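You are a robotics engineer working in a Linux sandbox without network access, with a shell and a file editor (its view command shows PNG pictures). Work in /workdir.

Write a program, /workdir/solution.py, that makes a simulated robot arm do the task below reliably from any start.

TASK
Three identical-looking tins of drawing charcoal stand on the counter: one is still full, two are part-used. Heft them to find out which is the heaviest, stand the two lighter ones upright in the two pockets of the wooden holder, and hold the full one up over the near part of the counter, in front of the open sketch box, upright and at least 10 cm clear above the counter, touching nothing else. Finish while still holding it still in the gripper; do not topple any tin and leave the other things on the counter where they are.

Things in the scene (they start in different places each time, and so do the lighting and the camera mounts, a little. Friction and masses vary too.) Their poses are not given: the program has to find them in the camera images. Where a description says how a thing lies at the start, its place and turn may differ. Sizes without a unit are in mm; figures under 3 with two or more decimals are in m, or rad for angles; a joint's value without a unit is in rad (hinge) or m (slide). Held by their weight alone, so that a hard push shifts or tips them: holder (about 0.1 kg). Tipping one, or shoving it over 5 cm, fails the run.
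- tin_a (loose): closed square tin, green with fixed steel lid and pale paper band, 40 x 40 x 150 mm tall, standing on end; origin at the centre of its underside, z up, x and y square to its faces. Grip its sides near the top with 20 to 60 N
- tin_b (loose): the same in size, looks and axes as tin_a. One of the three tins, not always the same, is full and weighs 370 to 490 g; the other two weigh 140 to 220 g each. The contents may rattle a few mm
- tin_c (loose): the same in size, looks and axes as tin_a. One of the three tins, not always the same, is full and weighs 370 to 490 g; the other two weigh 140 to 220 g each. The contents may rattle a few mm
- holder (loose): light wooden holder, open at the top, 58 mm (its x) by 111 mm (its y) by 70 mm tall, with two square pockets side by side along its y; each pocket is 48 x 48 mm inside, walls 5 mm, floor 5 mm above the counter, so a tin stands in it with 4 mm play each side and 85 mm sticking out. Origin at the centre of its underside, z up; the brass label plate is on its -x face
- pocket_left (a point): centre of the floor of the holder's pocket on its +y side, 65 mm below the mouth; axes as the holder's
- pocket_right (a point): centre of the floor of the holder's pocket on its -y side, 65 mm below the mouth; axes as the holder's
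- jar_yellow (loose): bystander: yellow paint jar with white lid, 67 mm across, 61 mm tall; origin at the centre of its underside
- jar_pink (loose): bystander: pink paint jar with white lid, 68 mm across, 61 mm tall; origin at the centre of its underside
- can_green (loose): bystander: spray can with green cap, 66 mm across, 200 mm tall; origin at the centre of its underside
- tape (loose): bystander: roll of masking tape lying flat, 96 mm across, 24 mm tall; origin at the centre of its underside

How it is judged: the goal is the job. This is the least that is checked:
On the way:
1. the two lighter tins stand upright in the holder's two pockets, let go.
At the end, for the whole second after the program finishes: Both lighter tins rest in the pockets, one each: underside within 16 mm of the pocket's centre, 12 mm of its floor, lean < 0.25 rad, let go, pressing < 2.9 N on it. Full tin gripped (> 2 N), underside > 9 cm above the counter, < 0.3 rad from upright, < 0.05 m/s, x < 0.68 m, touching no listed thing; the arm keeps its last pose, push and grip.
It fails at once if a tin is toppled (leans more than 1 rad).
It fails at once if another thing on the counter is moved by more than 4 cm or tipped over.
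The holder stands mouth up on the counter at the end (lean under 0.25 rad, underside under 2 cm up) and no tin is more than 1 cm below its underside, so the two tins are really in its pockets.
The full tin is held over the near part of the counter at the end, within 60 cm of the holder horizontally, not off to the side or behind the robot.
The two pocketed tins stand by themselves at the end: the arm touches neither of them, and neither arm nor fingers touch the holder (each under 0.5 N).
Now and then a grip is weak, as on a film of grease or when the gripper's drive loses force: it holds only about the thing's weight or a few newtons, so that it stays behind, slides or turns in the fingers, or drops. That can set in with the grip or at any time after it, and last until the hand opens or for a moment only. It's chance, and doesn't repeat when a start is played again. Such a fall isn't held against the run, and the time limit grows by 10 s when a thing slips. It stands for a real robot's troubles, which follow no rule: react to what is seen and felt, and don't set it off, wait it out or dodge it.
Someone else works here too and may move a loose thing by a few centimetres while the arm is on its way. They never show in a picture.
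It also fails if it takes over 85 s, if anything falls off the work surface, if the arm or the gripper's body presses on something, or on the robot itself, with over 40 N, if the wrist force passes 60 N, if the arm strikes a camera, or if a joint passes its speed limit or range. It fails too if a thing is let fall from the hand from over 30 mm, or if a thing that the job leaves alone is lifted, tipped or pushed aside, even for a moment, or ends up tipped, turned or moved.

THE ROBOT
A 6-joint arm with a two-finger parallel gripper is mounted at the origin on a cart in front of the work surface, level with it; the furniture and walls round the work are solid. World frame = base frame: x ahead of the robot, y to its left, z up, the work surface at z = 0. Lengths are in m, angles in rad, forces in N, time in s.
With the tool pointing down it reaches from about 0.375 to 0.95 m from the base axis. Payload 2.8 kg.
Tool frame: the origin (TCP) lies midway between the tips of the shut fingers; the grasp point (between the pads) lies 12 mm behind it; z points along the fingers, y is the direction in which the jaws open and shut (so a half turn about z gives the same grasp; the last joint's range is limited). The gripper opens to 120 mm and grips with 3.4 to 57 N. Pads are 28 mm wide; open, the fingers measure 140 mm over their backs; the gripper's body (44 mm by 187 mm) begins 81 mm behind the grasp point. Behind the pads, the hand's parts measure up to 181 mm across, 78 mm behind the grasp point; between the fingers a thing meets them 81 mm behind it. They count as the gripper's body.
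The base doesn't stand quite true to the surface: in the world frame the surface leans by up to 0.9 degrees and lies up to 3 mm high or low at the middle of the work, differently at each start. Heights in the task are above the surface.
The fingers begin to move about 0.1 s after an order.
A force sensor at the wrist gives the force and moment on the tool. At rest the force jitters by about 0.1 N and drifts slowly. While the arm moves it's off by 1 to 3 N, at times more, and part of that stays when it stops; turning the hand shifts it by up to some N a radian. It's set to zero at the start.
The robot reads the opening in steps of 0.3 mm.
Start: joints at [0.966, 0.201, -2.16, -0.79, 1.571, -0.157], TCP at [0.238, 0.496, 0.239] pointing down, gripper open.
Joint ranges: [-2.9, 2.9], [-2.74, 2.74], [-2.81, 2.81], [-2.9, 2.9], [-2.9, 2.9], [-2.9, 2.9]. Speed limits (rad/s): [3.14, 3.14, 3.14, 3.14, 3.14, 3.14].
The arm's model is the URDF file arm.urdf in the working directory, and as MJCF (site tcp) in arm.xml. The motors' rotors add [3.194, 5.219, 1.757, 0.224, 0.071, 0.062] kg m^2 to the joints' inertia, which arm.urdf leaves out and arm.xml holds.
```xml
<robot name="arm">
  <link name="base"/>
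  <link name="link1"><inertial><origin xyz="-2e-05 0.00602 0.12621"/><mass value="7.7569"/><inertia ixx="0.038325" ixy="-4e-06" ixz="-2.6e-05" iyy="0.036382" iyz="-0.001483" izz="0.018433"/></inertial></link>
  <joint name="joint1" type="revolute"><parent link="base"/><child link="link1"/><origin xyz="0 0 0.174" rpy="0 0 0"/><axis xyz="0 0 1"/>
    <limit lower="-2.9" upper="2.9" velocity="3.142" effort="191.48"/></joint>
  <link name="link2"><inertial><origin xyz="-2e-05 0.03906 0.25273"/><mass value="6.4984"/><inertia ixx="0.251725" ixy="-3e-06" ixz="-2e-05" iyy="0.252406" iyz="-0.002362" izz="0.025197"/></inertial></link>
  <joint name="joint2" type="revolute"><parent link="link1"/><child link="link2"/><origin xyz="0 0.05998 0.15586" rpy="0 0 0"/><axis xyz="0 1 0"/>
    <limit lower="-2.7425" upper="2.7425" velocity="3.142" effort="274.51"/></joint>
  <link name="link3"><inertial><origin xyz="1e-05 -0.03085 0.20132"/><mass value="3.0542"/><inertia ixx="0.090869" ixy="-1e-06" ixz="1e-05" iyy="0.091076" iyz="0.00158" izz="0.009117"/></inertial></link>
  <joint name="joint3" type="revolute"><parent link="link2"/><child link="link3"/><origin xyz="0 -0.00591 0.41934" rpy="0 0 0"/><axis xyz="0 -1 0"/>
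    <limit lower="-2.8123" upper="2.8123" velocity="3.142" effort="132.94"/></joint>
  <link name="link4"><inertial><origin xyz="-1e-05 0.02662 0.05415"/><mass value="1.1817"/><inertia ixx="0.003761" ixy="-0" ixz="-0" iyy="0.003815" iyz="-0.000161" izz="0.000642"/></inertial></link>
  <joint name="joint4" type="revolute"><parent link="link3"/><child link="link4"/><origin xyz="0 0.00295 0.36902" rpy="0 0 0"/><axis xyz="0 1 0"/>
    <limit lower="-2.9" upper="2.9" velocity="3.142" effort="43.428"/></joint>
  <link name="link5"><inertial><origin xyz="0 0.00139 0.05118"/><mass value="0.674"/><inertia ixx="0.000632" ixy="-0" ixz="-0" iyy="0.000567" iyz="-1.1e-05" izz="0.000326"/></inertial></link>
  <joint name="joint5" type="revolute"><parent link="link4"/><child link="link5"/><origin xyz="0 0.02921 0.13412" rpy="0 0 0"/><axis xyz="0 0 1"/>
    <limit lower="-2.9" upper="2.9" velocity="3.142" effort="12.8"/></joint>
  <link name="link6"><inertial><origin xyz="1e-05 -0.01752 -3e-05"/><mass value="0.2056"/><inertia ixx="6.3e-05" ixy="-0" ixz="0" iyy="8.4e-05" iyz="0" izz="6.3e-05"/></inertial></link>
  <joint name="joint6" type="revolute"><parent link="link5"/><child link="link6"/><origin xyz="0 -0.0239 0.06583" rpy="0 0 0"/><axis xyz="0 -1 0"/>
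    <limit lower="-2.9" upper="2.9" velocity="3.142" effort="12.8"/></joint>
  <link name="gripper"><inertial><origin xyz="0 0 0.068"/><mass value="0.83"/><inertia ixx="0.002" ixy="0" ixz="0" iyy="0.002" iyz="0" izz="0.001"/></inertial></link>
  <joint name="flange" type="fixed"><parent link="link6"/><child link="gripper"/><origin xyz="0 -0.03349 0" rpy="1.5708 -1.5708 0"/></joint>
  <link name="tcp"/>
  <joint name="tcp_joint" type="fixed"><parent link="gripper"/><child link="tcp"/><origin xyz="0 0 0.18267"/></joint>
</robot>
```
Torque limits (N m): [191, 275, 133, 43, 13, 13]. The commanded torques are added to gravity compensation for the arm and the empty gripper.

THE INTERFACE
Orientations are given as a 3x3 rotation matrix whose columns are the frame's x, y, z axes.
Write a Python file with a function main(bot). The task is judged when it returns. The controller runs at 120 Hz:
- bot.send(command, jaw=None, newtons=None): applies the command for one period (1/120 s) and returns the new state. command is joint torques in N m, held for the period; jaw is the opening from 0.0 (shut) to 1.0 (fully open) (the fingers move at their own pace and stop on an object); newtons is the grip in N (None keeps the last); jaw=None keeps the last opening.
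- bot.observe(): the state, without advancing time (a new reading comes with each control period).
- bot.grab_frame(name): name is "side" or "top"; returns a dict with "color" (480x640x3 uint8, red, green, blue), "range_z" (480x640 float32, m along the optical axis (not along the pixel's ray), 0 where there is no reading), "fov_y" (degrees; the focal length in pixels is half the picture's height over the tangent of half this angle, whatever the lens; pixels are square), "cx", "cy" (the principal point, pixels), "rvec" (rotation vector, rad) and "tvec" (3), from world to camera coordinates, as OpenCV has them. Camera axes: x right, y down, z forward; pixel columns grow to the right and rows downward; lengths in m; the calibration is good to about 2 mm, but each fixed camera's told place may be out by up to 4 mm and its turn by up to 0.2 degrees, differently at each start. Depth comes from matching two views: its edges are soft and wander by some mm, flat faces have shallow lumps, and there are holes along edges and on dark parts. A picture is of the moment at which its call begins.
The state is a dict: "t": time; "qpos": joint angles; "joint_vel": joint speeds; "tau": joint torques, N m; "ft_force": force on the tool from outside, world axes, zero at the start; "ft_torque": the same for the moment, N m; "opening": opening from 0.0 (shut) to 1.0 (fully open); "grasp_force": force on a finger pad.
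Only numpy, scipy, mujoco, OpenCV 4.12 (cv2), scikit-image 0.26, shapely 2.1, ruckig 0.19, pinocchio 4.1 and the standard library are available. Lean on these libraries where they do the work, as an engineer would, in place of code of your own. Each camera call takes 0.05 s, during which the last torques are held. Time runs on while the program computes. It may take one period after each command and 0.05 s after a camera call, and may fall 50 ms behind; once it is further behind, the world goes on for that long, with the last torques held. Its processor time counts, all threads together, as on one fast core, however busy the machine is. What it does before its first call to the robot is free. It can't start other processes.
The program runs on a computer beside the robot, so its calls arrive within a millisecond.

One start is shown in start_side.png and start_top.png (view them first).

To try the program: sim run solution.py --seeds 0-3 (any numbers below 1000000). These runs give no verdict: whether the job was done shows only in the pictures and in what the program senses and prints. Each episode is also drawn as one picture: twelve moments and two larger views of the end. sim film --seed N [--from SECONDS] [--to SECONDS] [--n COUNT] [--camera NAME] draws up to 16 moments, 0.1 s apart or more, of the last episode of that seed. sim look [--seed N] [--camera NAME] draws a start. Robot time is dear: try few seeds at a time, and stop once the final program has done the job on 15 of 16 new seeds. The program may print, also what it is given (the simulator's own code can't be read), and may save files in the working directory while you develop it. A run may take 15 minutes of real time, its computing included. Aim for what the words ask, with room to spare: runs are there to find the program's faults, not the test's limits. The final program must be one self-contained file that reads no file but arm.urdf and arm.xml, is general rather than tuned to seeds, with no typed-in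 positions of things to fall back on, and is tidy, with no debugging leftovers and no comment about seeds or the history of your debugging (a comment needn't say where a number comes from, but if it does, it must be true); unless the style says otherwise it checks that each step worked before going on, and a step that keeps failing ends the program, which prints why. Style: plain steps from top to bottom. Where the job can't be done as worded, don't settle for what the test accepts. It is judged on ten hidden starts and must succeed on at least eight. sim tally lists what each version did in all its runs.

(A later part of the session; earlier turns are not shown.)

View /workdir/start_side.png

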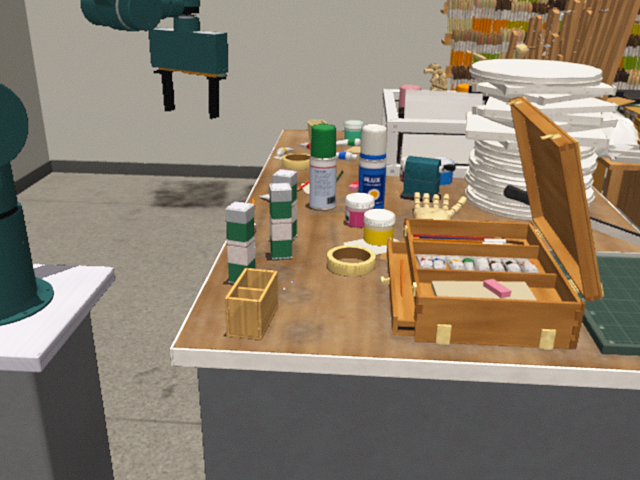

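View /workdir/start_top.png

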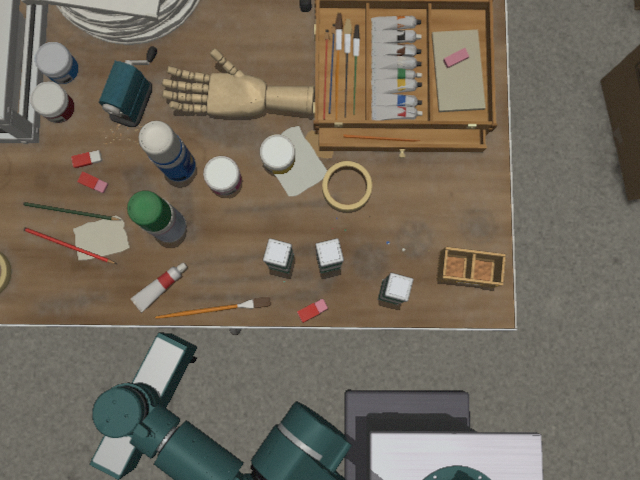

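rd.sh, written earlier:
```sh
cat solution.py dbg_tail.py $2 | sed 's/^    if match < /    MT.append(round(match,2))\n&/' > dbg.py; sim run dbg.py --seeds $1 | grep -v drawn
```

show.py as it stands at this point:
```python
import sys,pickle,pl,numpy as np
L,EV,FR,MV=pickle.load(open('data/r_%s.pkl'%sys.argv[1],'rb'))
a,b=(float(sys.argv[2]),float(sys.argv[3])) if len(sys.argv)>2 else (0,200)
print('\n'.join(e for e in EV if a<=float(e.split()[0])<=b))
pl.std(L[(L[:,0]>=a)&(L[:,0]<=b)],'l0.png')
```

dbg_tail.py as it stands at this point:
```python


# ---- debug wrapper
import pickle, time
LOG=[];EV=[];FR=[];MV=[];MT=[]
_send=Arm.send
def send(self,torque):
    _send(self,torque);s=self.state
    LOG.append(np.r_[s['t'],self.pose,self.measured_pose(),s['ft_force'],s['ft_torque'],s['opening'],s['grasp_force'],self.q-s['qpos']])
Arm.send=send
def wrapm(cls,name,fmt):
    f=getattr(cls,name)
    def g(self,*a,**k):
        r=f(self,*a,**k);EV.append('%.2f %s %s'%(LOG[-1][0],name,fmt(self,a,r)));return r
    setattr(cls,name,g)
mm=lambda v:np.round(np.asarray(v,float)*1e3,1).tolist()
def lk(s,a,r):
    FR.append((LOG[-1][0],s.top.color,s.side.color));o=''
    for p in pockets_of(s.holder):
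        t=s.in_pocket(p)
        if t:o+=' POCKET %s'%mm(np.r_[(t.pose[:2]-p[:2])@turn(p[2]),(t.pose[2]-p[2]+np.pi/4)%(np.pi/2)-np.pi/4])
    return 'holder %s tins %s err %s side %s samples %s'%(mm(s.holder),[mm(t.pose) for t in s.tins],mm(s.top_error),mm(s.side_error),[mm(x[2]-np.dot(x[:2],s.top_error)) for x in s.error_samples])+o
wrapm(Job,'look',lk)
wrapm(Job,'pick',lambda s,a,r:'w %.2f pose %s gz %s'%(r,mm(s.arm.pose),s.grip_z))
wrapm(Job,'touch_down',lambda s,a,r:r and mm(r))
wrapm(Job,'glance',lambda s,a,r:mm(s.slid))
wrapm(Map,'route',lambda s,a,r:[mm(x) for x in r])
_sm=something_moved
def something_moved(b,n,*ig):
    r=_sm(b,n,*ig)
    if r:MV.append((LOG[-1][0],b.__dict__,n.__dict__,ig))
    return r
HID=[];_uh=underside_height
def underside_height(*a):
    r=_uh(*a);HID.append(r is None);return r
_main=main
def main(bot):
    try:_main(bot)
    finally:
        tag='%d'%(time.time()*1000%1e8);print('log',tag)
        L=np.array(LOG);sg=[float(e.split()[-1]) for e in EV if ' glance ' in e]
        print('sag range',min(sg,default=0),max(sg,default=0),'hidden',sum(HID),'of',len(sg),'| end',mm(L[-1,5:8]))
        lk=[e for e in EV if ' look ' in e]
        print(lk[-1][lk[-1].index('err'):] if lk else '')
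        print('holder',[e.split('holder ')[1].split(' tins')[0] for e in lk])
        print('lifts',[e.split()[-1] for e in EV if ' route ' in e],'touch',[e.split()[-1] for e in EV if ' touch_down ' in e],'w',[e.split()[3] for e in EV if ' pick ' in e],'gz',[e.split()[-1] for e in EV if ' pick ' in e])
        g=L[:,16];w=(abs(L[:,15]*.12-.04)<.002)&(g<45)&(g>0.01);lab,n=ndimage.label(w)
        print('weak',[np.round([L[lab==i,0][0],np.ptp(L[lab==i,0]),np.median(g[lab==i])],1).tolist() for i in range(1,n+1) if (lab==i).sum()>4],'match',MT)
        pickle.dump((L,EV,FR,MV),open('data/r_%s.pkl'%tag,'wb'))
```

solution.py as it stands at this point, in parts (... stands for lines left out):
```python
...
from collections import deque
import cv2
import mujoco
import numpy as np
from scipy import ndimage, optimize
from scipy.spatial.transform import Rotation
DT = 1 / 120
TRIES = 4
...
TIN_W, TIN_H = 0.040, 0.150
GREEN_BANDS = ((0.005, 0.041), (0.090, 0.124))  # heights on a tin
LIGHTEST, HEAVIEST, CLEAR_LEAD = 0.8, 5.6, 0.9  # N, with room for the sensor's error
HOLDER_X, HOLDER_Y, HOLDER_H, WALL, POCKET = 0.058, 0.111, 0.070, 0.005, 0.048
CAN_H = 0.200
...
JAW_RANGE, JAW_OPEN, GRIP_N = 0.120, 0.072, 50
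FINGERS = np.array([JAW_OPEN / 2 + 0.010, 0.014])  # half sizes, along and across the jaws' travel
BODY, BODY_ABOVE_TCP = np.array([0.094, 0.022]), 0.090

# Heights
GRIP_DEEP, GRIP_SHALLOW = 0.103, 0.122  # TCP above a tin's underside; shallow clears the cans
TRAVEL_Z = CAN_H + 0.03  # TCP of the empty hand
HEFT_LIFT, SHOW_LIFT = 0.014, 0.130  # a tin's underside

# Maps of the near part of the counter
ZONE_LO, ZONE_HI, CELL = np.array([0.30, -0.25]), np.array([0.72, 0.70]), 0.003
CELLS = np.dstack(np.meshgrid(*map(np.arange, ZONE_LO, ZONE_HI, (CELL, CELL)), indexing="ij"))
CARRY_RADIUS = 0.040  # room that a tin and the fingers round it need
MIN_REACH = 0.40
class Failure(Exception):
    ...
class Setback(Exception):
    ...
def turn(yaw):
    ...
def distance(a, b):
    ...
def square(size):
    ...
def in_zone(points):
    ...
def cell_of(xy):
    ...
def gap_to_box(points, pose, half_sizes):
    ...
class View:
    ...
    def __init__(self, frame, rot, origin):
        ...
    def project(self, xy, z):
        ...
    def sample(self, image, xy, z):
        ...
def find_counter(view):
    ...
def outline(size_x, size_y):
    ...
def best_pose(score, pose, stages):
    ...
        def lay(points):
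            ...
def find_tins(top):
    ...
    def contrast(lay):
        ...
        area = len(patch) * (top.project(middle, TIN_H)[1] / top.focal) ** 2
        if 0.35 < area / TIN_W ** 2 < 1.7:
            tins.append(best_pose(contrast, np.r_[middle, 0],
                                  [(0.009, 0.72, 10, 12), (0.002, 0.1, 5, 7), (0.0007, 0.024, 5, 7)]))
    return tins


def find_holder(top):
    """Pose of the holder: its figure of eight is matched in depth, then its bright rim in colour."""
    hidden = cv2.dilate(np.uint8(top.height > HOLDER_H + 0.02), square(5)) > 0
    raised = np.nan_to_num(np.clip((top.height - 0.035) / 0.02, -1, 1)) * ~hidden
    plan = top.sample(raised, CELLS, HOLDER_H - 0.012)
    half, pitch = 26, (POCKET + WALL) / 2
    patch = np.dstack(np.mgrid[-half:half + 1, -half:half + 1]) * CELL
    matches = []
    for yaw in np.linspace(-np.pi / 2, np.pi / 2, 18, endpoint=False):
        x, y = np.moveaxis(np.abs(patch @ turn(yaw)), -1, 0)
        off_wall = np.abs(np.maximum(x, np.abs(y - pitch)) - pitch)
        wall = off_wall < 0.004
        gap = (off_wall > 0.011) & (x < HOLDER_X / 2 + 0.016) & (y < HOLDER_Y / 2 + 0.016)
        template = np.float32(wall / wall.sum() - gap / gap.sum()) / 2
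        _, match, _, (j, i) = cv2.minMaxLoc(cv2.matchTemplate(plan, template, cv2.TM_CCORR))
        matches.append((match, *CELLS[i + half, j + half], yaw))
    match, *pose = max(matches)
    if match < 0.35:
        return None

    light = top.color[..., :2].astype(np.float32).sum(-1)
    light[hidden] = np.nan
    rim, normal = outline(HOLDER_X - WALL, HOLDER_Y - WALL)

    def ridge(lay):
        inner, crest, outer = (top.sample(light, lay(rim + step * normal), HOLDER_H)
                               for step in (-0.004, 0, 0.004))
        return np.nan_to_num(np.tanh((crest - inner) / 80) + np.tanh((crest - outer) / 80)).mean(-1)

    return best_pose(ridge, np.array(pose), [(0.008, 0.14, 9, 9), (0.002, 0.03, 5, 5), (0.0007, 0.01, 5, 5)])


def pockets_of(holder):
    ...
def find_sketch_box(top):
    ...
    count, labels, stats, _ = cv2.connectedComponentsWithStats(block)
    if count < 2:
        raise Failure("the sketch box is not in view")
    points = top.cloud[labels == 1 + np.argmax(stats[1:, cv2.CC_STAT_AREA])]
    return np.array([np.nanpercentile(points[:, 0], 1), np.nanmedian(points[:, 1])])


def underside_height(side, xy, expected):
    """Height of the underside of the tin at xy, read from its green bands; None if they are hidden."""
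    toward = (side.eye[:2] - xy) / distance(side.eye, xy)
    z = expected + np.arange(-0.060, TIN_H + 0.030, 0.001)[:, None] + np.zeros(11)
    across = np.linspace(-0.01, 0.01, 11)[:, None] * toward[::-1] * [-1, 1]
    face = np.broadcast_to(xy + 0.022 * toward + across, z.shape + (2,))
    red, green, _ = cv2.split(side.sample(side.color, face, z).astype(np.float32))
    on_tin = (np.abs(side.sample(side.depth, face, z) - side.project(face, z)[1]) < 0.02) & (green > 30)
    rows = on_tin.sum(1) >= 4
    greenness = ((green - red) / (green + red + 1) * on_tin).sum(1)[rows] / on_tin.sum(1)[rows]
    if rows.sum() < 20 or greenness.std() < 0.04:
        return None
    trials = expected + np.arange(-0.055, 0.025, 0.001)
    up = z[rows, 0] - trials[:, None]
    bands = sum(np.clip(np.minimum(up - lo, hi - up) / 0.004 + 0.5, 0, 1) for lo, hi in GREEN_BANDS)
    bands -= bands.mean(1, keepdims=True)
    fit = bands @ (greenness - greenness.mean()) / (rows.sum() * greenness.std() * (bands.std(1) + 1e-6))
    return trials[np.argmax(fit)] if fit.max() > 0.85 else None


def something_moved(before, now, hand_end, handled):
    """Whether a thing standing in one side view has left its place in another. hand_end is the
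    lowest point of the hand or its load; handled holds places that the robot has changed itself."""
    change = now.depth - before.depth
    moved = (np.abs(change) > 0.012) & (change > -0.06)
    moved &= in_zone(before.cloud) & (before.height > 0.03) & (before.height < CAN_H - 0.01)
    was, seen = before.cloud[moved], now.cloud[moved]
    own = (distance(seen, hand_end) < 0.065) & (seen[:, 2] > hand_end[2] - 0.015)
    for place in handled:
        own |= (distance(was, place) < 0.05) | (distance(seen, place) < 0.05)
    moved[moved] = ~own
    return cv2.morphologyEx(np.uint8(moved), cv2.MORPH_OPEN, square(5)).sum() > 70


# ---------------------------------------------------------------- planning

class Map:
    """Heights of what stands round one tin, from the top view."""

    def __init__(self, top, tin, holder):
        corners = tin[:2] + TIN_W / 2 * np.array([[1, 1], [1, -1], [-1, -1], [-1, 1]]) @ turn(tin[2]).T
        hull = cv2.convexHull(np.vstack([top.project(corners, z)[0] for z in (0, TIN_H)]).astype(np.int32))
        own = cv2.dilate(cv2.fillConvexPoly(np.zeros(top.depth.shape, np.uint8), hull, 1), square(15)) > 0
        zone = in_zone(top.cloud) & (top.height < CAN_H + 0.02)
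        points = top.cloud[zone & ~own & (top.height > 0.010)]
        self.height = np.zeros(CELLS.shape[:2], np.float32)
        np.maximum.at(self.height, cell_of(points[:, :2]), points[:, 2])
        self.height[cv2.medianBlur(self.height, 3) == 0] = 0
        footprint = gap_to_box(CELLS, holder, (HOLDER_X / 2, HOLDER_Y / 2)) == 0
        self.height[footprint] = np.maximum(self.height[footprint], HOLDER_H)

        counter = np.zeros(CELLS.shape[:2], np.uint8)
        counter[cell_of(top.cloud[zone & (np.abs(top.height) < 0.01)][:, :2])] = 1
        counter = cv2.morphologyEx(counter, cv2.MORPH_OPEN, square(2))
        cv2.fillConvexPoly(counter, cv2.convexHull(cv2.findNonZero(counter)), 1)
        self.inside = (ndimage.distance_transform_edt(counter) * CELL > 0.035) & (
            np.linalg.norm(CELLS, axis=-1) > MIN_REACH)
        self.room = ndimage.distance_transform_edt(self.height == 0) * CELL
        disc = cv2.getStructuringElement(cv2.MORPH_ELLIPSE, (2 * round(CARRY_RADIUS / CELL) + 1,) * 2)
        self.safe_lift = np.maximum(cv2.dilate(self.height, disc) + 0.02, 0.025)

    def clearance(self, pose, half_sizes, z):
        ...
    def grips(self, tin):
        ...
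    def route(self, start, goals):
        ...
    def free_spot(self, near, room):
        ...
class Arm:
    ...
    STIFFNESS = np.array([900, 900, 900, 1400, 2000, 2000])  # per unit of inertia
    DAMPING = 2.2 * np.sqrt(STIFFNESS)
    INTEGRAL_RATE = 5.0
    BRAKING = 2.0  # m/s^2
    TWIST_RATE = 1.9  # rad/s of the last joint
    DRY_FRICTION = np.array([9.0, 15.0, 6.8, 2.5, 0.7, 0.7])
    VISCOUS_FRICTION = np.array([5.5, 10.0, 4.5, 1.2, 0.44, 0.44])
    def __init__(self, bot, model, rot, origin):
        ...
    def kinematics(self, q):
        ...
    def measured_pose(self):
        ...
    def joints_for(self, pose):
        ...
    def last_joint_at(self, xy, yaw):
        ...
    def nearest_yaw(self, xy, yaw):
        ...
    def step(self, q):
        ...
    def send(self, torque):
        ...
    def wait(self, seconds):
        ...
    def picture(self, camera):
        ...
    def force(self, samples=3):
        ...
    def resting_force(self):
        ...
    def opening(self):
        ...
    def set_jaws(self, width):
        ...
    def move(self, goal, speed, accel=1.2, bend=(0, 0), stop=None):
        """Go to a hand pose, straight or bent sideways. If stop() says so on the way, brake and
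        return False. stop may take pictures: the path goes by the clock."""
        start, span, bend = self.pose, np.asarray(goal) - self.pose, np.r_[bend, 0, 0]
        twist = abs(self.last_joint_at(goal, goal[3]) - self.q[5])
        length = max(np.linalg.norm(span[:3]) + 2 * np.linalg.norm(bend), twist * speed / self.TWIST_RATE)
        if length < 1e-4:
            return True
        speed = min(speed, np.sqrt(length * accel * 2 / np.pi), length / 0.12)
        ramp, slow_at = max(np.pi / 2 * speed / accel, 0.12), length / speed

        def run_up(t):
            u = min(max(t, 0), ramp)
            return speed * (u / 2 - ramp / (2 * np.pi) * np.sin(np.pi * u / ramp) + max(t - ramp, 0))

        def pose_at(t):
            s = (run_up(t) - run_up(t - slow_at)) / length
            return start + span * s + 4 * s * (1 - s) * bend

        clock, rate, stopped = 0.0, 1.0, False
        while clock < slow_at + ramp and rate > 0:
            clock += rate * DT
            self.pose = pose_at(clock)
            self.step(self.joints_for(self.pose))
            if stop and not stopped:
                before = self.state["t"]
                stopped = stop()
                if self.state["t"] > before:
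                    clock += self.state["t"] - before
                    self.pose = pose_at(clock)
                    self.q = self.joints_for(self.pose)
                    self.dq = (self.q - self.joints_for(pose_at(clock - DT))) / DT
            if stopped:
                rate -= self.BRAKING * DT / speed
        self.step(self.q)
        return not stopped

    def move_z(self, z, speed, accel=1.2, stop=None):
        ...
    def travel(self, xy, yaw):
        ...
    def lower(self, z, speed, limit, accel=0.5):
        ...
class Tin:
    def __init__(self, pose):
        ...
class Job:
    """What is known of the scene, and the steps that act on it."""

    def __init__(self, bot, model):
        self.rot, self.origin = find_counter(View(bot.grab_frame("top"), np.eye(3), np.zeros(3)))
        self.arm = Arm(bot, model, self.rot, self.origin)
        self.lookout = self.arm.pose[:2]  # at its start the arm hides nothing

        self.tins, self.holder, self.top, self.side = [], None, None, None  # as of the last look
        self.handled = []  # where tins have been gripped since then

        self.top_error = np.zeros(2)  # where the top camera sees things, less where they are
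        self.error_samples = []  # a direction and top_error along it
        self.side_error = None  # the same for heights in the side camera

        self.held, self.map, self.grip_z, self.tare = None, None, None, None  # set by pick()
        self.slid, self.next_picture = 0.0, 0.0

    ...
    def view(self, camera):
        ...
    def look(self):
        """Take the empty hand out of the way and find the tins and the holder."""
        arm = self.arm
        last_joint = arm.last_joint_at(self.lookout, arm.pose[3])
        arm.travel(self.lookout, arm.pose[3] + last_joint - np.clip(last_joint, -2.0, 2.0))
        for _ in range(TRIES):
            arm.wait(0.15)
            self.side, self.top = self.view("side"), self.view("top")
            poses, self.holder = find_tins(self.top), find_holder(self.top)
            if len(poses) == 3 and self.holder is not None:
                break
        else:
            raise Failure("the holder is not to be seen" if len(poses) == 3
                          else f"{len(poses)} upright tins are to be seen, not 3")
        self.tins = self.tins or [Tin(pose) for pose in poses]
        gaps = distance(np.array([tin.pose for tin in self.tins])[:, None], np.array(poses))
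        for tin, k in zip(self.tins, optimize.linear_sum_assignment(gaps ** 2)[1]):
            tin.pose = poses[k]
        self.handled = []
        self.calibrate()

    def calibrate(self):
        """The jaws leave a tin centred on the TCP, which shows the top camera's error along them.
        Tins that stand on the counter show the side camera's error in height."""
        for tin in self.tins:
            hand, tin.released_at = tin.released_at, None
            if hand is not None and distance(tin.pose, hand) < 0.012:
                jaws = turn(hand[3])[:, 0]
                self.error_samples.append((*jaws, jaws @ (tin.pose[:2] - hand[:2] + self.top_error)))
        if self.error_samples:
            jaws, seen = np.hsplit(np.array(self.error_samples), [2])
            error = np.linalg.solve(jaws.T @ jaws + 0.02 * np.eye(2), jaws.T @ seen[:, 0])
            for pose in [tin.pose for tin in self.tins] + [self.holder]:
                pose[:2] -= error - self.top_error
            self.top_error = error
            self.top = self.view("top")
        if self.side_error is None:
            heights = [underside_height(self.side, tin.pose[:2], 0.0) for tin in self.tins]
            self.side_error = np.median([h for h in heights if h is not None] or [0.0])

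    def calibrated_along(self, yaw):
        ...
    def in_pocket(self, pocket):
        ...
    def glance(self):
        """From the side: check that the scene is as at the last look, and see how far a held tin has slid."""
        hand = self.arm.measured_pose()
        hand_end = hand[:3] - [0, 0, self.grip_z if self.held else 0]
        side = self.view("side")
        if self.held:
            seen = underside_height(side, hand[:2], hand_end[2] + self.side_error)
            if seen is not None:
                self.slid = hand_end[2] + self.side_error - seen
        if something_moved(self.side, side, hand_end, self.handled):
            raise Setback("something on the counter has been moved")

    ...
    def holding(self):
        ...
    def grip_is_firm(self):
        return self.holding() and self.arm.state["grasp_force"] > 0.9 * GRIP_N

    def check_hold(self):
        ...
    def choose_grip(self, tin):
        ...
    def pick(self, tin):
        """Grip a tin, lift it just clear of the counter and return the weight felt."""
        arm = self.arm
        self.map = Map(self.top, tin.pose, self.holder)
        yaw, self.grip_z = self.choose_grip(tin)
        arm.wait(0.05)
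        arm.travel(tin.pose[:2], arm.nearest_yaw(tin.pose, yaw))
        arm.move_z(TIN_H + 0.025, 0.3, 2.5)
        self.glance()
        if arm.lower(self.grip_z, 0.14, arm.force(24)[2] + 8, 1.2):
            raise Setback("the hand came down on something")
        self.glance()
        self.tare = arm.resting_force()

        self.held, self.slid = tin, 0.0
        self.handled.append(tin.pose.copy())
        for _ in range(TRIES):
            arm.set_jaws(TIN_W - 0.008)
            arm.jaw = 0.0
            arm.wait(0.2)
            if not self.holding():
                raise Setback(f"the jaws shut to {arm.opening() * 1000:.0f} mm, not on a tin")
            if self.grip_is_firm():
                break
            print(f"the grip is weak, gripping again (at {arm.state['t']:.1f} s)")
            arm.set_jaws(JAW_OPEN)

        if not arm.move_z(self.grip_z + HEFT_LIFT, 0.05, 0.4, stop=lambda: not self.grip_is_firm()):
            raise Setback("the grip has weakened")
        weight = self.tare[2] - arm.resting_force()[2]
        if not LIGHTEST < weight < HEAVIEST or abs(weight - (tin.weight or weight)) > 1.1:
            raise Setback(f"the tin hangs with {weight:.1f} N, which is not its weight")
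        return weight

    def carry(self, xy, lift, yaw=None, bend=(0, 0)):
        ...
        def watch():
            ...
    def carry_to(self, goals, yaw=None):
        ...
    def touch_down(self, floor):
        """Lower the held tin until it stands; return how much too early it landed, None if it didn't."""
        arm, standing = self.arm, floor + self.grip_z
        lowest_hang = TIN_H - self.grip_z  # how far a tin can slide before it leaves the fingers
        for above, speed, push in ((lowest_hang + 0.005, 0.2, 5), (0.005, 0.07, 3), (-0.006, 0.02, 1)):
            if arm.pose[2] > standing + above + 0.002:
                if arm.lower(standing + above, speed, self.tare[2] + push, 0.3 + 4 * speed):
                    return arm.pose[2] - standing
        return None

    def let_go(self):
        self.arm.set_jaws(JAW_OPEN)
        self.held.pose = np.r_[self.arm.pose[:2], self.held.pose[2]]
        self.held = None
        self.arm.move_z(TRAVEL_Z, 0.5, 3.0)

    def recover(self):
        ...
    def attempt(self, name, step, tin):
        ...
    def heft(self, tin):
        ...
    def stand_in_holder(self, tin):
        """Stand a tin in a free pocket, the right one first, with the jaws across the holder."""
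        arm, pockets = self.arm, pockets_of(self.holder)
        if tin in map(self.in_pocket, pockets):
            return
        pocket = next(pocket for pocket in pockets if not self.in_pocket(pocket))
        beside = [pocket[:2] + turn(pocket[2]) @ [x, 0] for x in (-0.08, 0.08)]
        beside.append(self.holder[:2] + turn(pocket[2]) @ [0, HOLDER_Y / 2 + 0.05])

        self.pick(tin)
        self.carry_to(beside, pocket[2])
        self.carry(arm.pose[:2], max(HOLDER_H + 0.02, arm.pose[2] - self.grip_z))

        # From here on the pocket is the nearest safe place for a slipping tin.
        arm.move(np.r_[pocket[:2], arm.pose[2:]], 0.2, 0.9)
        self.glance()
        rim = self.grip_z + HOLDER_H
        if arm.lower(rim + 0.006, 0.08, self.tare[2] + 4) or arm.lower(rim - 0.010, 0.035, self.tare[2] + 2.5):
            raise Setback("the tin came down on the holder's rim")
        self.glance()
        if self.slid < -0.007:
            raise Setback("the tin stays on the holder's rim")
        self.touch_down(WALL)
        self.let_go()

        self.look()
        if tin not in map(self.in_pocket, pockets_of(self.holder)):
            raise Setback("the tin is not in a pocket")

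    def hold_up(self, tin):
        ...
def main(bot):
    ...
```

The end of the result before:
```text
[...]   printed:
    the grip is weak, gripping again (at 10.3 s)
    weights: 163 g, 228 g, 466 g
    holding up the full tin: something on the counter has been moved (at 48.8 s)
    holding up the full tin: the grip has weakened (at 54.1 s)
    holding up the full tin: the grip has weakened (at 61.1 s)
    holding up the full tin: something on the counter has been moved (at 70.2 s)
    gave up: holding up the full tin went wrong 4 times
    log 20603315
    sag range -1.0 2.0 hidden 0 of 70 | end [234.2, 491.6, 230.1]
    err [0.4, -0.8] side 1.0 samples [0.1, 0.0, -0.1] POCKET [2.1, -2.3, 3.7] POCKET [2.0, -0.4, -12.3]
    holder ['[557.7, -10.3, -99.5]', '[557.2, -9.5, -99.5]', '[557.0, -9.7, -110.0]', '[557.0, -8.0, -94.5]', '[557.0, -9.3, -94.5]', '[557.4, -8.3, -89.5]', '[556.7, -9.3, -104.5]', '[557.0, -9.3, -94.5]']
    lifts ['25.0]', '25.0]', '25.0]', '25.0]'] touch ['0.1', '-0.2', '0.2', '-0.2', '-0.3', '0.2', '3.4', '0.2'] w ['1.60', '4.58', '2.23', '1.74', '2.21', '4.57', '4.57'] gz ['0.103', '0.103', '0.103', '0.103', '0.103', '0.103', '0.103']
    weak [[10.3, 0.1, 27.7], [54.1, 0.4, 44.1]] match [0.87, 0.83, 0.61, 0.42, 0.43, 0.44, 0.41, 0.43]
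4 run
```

```bash
cd /workdir; cat > t5.py <<'E'
s=open('solution.py').read()
import re
s=re.sub(r"return (cv2.morphologyEx\(np.uint8\(moved\).*\)).sum\(\) > \d+",r"return moved,\1",s)
exec(s)
import pickle,sys
ims=[]
for t in sys.argv[1:]:
  for T,b,n,ig in pickle.load(open('data/r_%s.pkl'%t,'rb'))[3]:
    B=View.__new__(View);B.__dict__=b;N=View.__new__(View);N.__dict__=n
    m,k=something_moved(B,N,*ig);ch=N.depth-B.depth
    print(t,T,k.sum(),ig[0].round(3),k.any() and (np.percentile(ch[k>0],[10,50,90]).round(3),B.cloud[k>0].mean(0).round(3)))
    im=N.color[...,::-1].copy();im[m]=(255,0,0);im[k>0]=(0,0,255)
    D=lambda d:cv2.applyColorMap(np.nan_to_num(np.clip((d-.9)/.8*255,0,255)).astype('u1'),cv2.COLORMAP_TURBO)
    ims.append(np.vstack([x[90:370,170:420] for x in(im,D(B.depth),D(N.depth))]))
cv2.imwrite('m.png',np.hstack(ims))
E
python3 t5.py 20531474 20579232 20678174 20603315; python3 show.py 20603315 50 66 | grep -v glance
```

View /workdir/m.png

View /workdir/l0.png

```text
20531474 21.3917 72 [0.426 0.178 0.177] (array([-0.024, -0.017, -0.013]), array([0.658, 0.39 , 0.052], dtype=float32))
20579232 45.8417 79 [0.587 0.288 0.025] (array([0.02 , 0.034, 0.063]), array([0.715, 0.183, 0.064], dtype=float32))
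20678174 45.4417 77 [0.532 0.246 0.025] (array([0.013, 0.015, 0.017]), array([ 0.589, -0.045,  0.047], dtype=float32))
20678174 67.325 80 [0.478 0.212 0.025] (array([0.014, 0.022, 0.045]), array([0.659, 0.439, 0.06 ], dtype=float32))
20678174 76.1833 84 [0.486 0.095 0.026] (array([0.014, 0.019, 0.038]), array([ 0.594, -0.005,  0.049], dtype=float32))
20603315 48.75 104 [0.587 0.223 0.105] (array([-0.033, -0.023, -0.015]), array([ 0.578, -0.001,  0.109], dtype=float32))
20603315 70.1167 118 [0.501 0.117 0.025] (array([0.014, 0.022, 0.03 ]), array([ 0.58 , -0.025,  0.097], dtype=float32))
50.74 look holder [557.0, -9.3, -94.5] tins [[585.6, 222.8, 124.1], [556.6, -38.4, -98.8], [561.6, 16.5, -114.8]] err [0.4, -0.8] side 1.0 samples [0.1, 0.0, -0.1] POCKET [2.4, -2.5, -4.3] POCKET [2.2, -0.3, -20.3]
54.38 touch_down 0.2
56.68 look holder [557.4, -8.3, -89.5] tins [[586.3, 223.2, 116.1], [556.6, -38.2, -98.8], [561.8, 16.5, -114.8]] err [0.4, -0.8] side 1.0 samples [0.1, 0.0, -0.1] POCKET [1.9, -3.3, -9.3] POCKET [2.2, -1.3, -25.3]
60.83 pick w 4.57 pose [586.3, 223.2, 117.0, 116.1] gz 0.103
60.83 route [[501.0, 116.0], [0.0, 25.0], 25.0]
61.98 touch_down 3.4
64.29 look holder [556.7, -9.3, -104.5] tins [[587.3, 224.1, 124.1], [556.6, -38.3, -106.8], [561.7, 16.5, -106.8]] err [0.4, -0.8] side 1.0 samples [0.1, 0.0, -0.1] POCKET [2.9, -2.3, -2.3] POCKET [2.3, -0.3, -2.3]
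```

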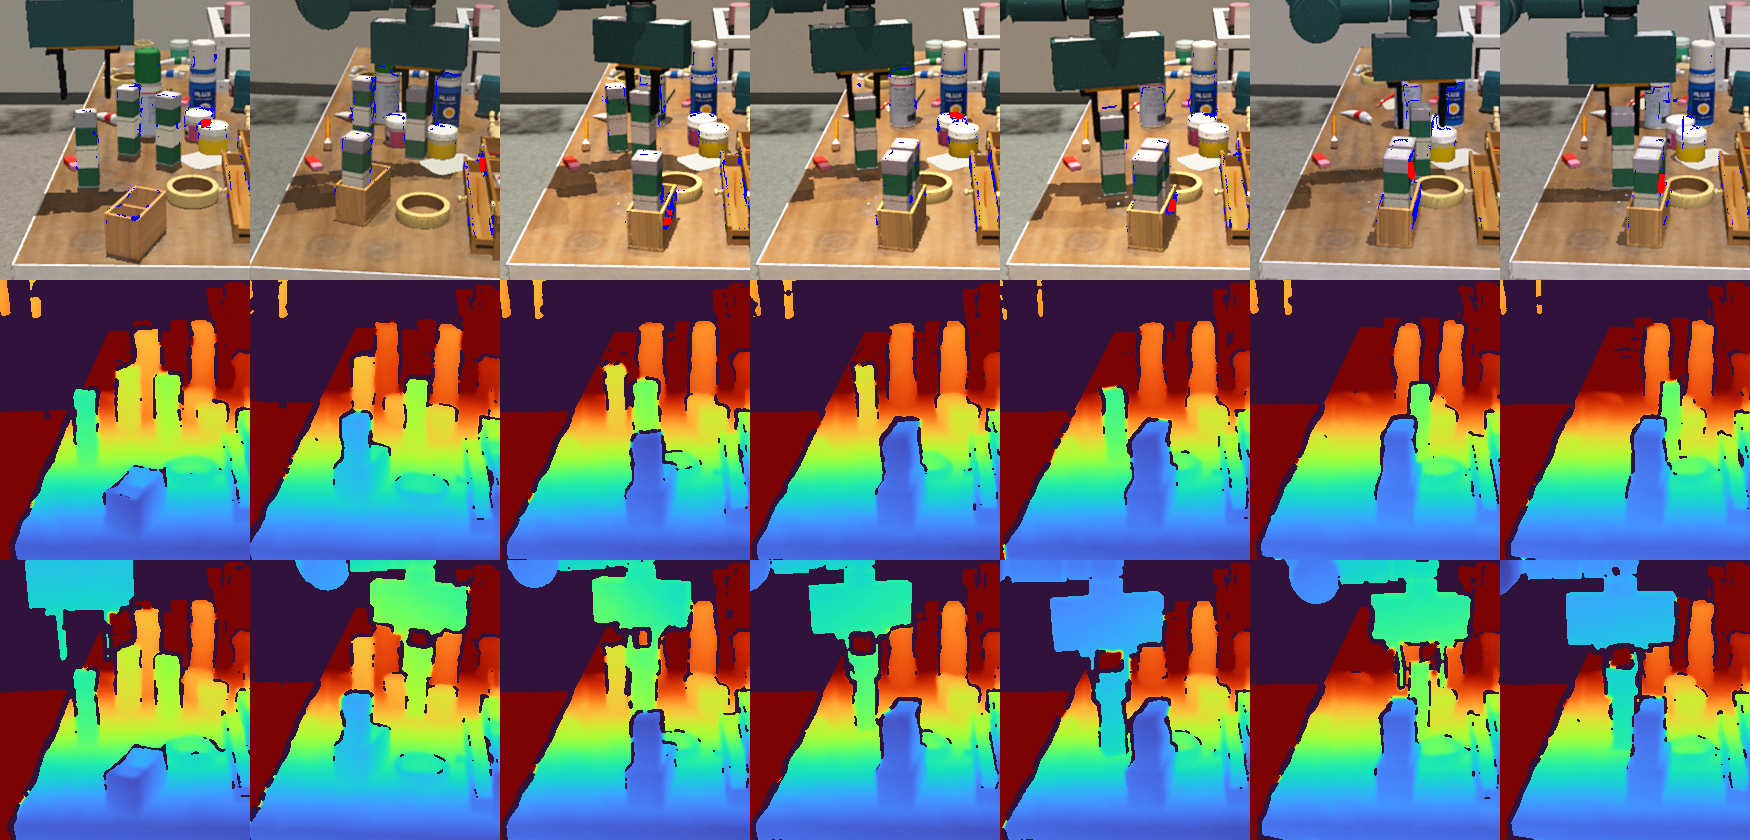

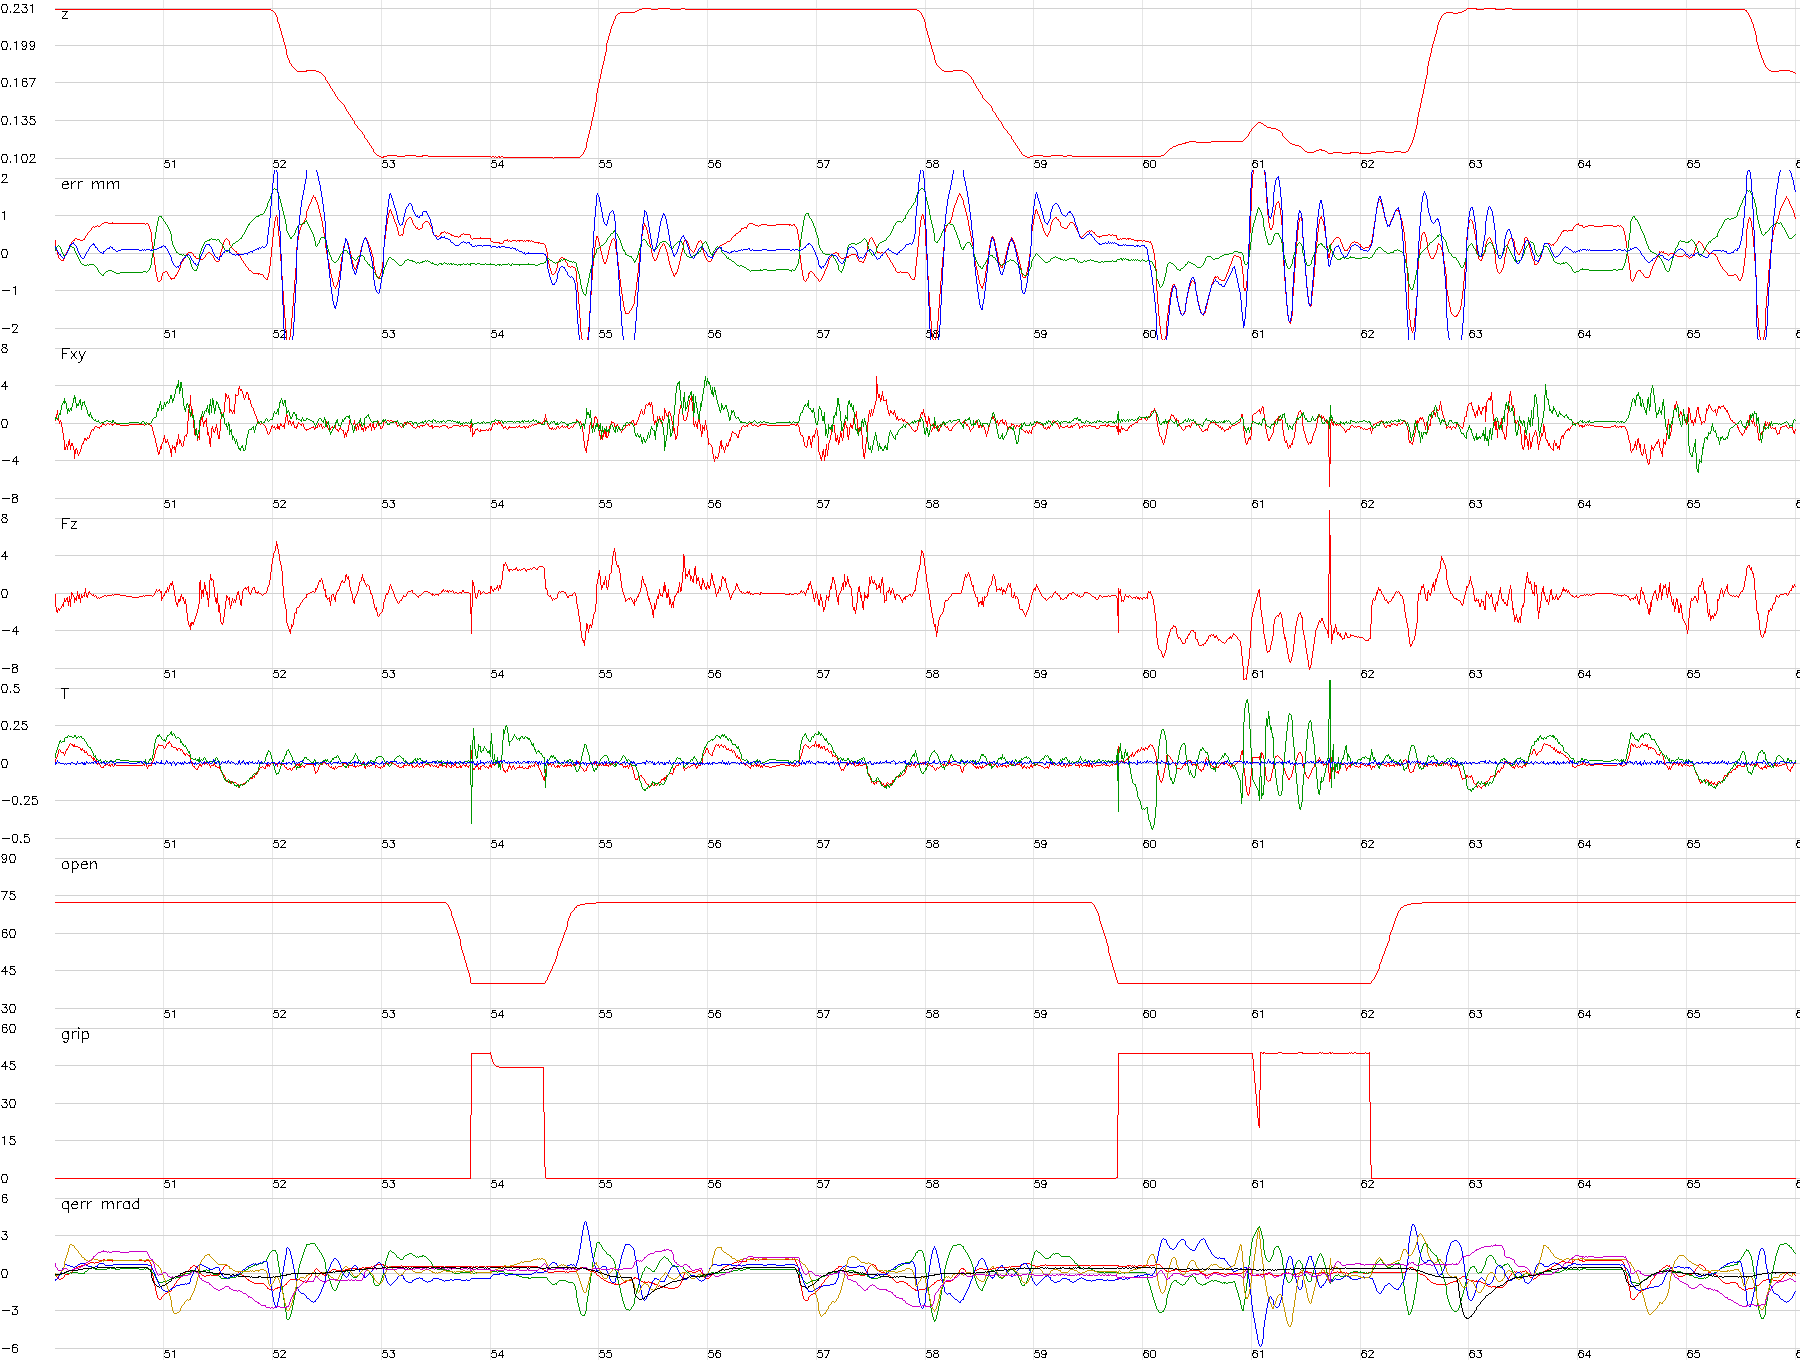

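```bash
cd /workdir; python3 - <<'E'
s=open('/workdir/solution.py').read()
def rep(a,b,n=1):
    global s
    assert s.count(a)==n,(a,s.count(a));s=s.replace(a,b)
a=s.index('def something_moved');b=s.index('# ---------------------------------------------------------------- planning')
s=s[:a]+'''class Snapshot:
    """The faces of the standing things in a side view, without their edges, where depth wanders."""

    def __init__(self, side, tins, holder):
        depth = np.nan_to_num(side.depth)
        smooth = cv2.morphologyEx(depth, cv2.MORPH_GRADIENT, square(5)) < 0.025
        self.faces = smooth & in_zone(side.cloud) & (side.height > 0.02) & (side.height < CAN_H - 0.01)
        self.depth, self.points = depth[self.faces], side.cloud[self.faces]
        self.things = [distance(self.points, tin) < 0.04 for tin in tins]
        self.things.append(gap_to_box(self.points[:, :2], holder, (HOLDER_X / 2, HOLDER_Y / 2)) < 0.012)

    def forget(self, tin):
        """Stop watching a tin that the robot is about to shift."""
        self.depth[distance(self.points, tin) < 0.045] = np.nan

    def differs_from(self, side, hand_end):
        """Whether a thing has left its place. hand_end is the lowest point of the hand or its load."""
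        change, seen = side.depth[self.faces] - self.depth, side.cloud[self.faces]
        on_hand = (distance(seen, hand_end) < 0.065) & (seen[:, 2] > hand_end[2] - 0.015)
        in_front = np.zeros(self.faces.shape, np.uint8)
        in_front[self.faces] = (change < -0.06) | on_hand & (change < -0.01)
        visible = (cv2.dilate(in_front, square(9))[self.faces] == 0) & np.isfinite(change)
        moved = visible & (np.abs(change) > 0.009)
        return moved.sum() > 400 or any(moved[thing].sum() > 25 + 0.12 * visible[thing].sum() for thing in self.things)


'''+s[b:]
rep('def find_holder(top):','def find_holder(top, last_seen):')
rep('''    half, pitch = 26''','''    if last_seen is not None:
        plan[distance(CELLS, last_seen) > 0.14] = 0
    half, pitch = 26''')
rep('if match < 0.35:','if match < (0.45 if last_seen is None else 0.25):  # tins in the pockets hide half of it')
rep('''            self.side, self.top = self.view("side"), self.view("top")
            poses, self.holder = find_tins(self.top), find_holder(self.top)
            if len(poses) == 3 and self.holder is not None:
''','''            self.top = self.view("top")
            poses, holder = find_tins(self.top), find_holder(self.top, self.holder)
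            if len(poses) == 3 and holder is not None:
''')
rep('''            self.top = self.view("top")
            poses''','''            side, self.top = self.view("side"), self.view("top")
            poses''')
rep('''        self.tins = self.tins or''','''        self.holder, self.snapshot = holder, Snapshot(side, poses, holder)
        self.tins = self.tins or''')
rep('''        self.handled = []
        self.calibrate()''','''        self.calibrate(side)''')
rep('def calibrate(self):','def calibrate(self, side):');rep('underside_height(self.side,','underside_height(side,')
rep('''self.top, self.side = [], None, None, None  # as of the last look
        self.handled = []  # where tins have been gripped since then
''','''self.top, self.snapshot = [], None, None, None  # as of the last look
''')
rep('something_moved(self.side, side, hand_end, self.handled)','self.snapshot.differs_from(side, hand_end)')
a=s.index('        self.handled.append');b=s.index('        weight = self.tare[2] - arm.resting')
s=s[:a]+'''        self.snapshot.forget(tin.pose)
        for _ in range(TRIES):
            arm.set_jaws(TIN_W - 0.008)
            arm.jaw = 0.0
            arm.wait(0.15)
            if not self.holding():
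                raise Setback(f"the jaws shut to {arm.opening() * 1000:.0f} mm, not on a tin")
            if arm.move_z(self.grip_z + LOW_LIFT, 0.06, 0.35, stop=lambda: not self.grip_is_firm()):
                break
            if arm.pose[2] > self.grip_z + 0.004:
                raise Setback("the grip has weakened")
            print(f"the grip is weak, gripping again (at {arm.state['t']:.1f} s)")
            self.touch_down(0.0)
            arm.set_jaws(JAW_OPEN)
            arm.move_z(self.grip_z, 0.05)
        else:
            raise Setback("the grip stays weak")

'''+s[b:]
rep("HEFT_LIFT, SHOW_LIFT = 0.014, 0.130","LOW_LIFT, SHOW_LIFT = 0.022, 0.130")
rep("cv2.dilate(self.height, disc) + 0.02, 0.025)","cv2.dilate(self.height, disc) + 0.02, LOW_LIFT)")
rep("0.9 * GRIP_N","0.94 * GRIP_N");rep("TRIES = 4","TRIES = 5")
rep("length / 0.12)","length / 0.16)");rep("speed / accel, 0.12)","speed / accel, 0.16)")
a=s.index('        for above, speed, push');b=s.index('    def let_go')
s=s[:a]+'''        for above, speed, push in ((lowest_hang + 0.005, 0.2, 5), (0.004, 0.07, 3)):
            if arm.pose[2] > standing + above + 0.002:
                if arm.lower(standing + above, speed, self.tare[2] + push, 0.3 + 4 * speed):
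                    break
        return arm.pose[2] - standing if arm.lower(standing - 0.006, 0.02, self.tare[2] + 1) else None

'''+s[b:]
rep("return arm.pose[2] - standing if arm.lower(standing - 0.006, 0.02, self.tare[2] + 1) else None","""landed = arm.lower(standing - 0.006, 0.02, self.tare[2] + 1)
        return arm.pose[2] - standing if landed else None""")
rep('''        self.touch_down(WALL)
''','''        early = self.touch_down(WALL)
        if early is not None and early > max(self.slid, 0) + 0.02:
            raise Setback("the tin sticks in the pocket")
''')
open('/workdir/solution.py','w').write(s)
d=open('dbg_tail.py').read()
a=d.index('_sm=something');b=d.index('HID=[]')
d=d[:a]+'''_df=Snapshot.differs_from;SC=[]
def df(self,side,he):
    r=_df(self,side,he)
    if r:MV.append((LOG[-1][0],dict(self.__dict__),side.__dict__,he))
    return r
Snapshot.differs_from=df
'''+d[b:]
d=d.replace(",s.side.color","").replace("'match',MT","'match',MT,'alarm score top',np.round(np.sort(np.array(SC),0)[-3:].T,2).tolist()")
open('dbg_tail.py','w').write(d)
open('rd.sh','w').write('''cat solution.py dbg_tail.py $2 | sed 's/^    if match < /    MT.append(round(match,2))\\n&/; s/^        return moved.sum() > /        SC.append((moved.sum(),max(moved[t].sum()\\/(25+.12*visible[t].sum()) for t in self.things)))\\n&/' > dbg.py; sim run dbg.py --seeds $1 | grep -v drawn\n''')
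E
cat > t6.py <<'E'
s=open('solution.py').read()
import re
s=re.sub(r"return moved.sum\(\) > .*","return int(moved.sum()),round(float(max(moved[t].sum()/(25+.12*visible[t].sum()) for t in self.things)),2)",s)
exec(s)
import pickle,glob
def mk(d):
    B=View.__new__(View);B.__dict__=dict(d);return B
print('old false alarms')
for t in '20531474 20579232 20678174 20603315'.split():
  L,EV,FR,MV=pickle.load(open('data/r_%s.pkl'%t,'rb'))
  for T,b,n,ig in MV:
    e=[e for e in EV if ' look ' in e and float(e.split()[0])<T][-1]
    h=np.array(eval(e.split('holder ')[1].split(' tins')[0]))/1e3;tins=np.array(eval(e.split('tins ')[1].split(' err')[0]))/1e3
    S=Snapshot(mk(b),tins,h)
    for p in ig[1]:S.forget(p)
    print(S.differs_from(mk(n),ig[0]),end=' ')
print('\nreal')
for f in sorted(glob.glob('data/e_*')):
    L,frames,R,o=pickle.load(open(f,'rb'));tp=View(frames[0][3],R,o);S=Snapshot(View(frames[0][2],R,o),find_tins(tp),find_holder(tp,None))
    for tag,pose,sd,tp in frames[1:]:
        if tag=='up':S.forget(pose)
        print(S.differs_from(View(sd,R,o),pose[:3]-[0,0,.118*(tag in('up','high','far'))]),end=' ')
    print()
print('synthetic');res={0:[],1:[]}
for f in sorted(glob.glob('data/f_*')):
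    fr=pickle.load(open(f,'rb'));R,o=find_counter(View(fr[0]['top'],np.eye(3),np.zeros(3)));tp=View(fr[0]['top'],R,o);tins=find_tins(tp);h=find_holder(tp,None)
    S=Snapshot(View(fr[0]['side'],R,o),tins,h);n=View(fr[1]['side'],R,o);print(S.differs_from(n,np.ones(3)),end=' ')
    for k,p in enumerate(tins+[h]):
        m=(n.height>.008)&((distance(n.cloud,p)<.04) if k<3 else gap_to_box(n.cloud[...,:2],h,(.029,.056))<.015)
        for a in np.arange(8)*np.pi/4:
            P=n.cloud[m]+.018*np.array([np.cos(a),np.sin(a),0]);uv,d=n.project(P[:,:2],P[:,2]);uv=np.round(uv).astype(int)
            D=np.where(m,n.depth+.15,n.depth);O=np.full(D.shape,9.,'f4');np.minimum.at(O,(uv[:,1],uv[:,0]),d);O=cv2.medianBlur(O,3);O[cv2.dilate(np.uint8(O<9),square(5))>(O<9)]=0
            D=np.where(O==0,0,np.fmin(D,O)).astype('f4')
            res[k==3].append(S.differs_from(View(dict(fr[1]['side'],range_z=D),R,o),np.ones(3))[1])
print()
for k in res:print(k,np.percentile(res[k],[0,1,5,25,50]),np.mean(np.array(res[k])<1))
E
python3 t6.py
```

```text
old false alarms
(46, 0.02) (24, 0.0) (95, 0.13) (25, 0.09) (28, 0.02) (46, 0.13) (55, 0.07) 
real
(24, 0.1) (23, 0.01) (40, 0.07) (943, 6.43) (924, 6.28) (914, 6.36) (866, 6.24) (907, 6.34) (932, 6.4) (891, 6.38) (855, 6.22) (902, 6.4) 
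(46, 0.13) (27, 0.05) (36, 0.09) (19, 0.03) (34, 0.05) (50, 0.09) (19, 0.04) (8, 0.01) (19, 0.02) (4, 0.0) (1, 0.0) (12, 0.0) 
synthetic
(56, 0.16) (23, 0.01) (46, 0.06) (3, 0.01) (5, 0.02) (44, 0.12) (38, 0.23) (27, 0.04) (19, 0.09) (25, 0.05) (72, 0.19) (32, 0.03) (40, 0.1) (15, 0.04) (32, 0.04) (41, 0.03) 
0 [1.24   1.8288 2.479  3.6825 5.055 ] 0.0
1 [1.78   1.887  2.2285 4.7575 6.13  ] 0.0
```

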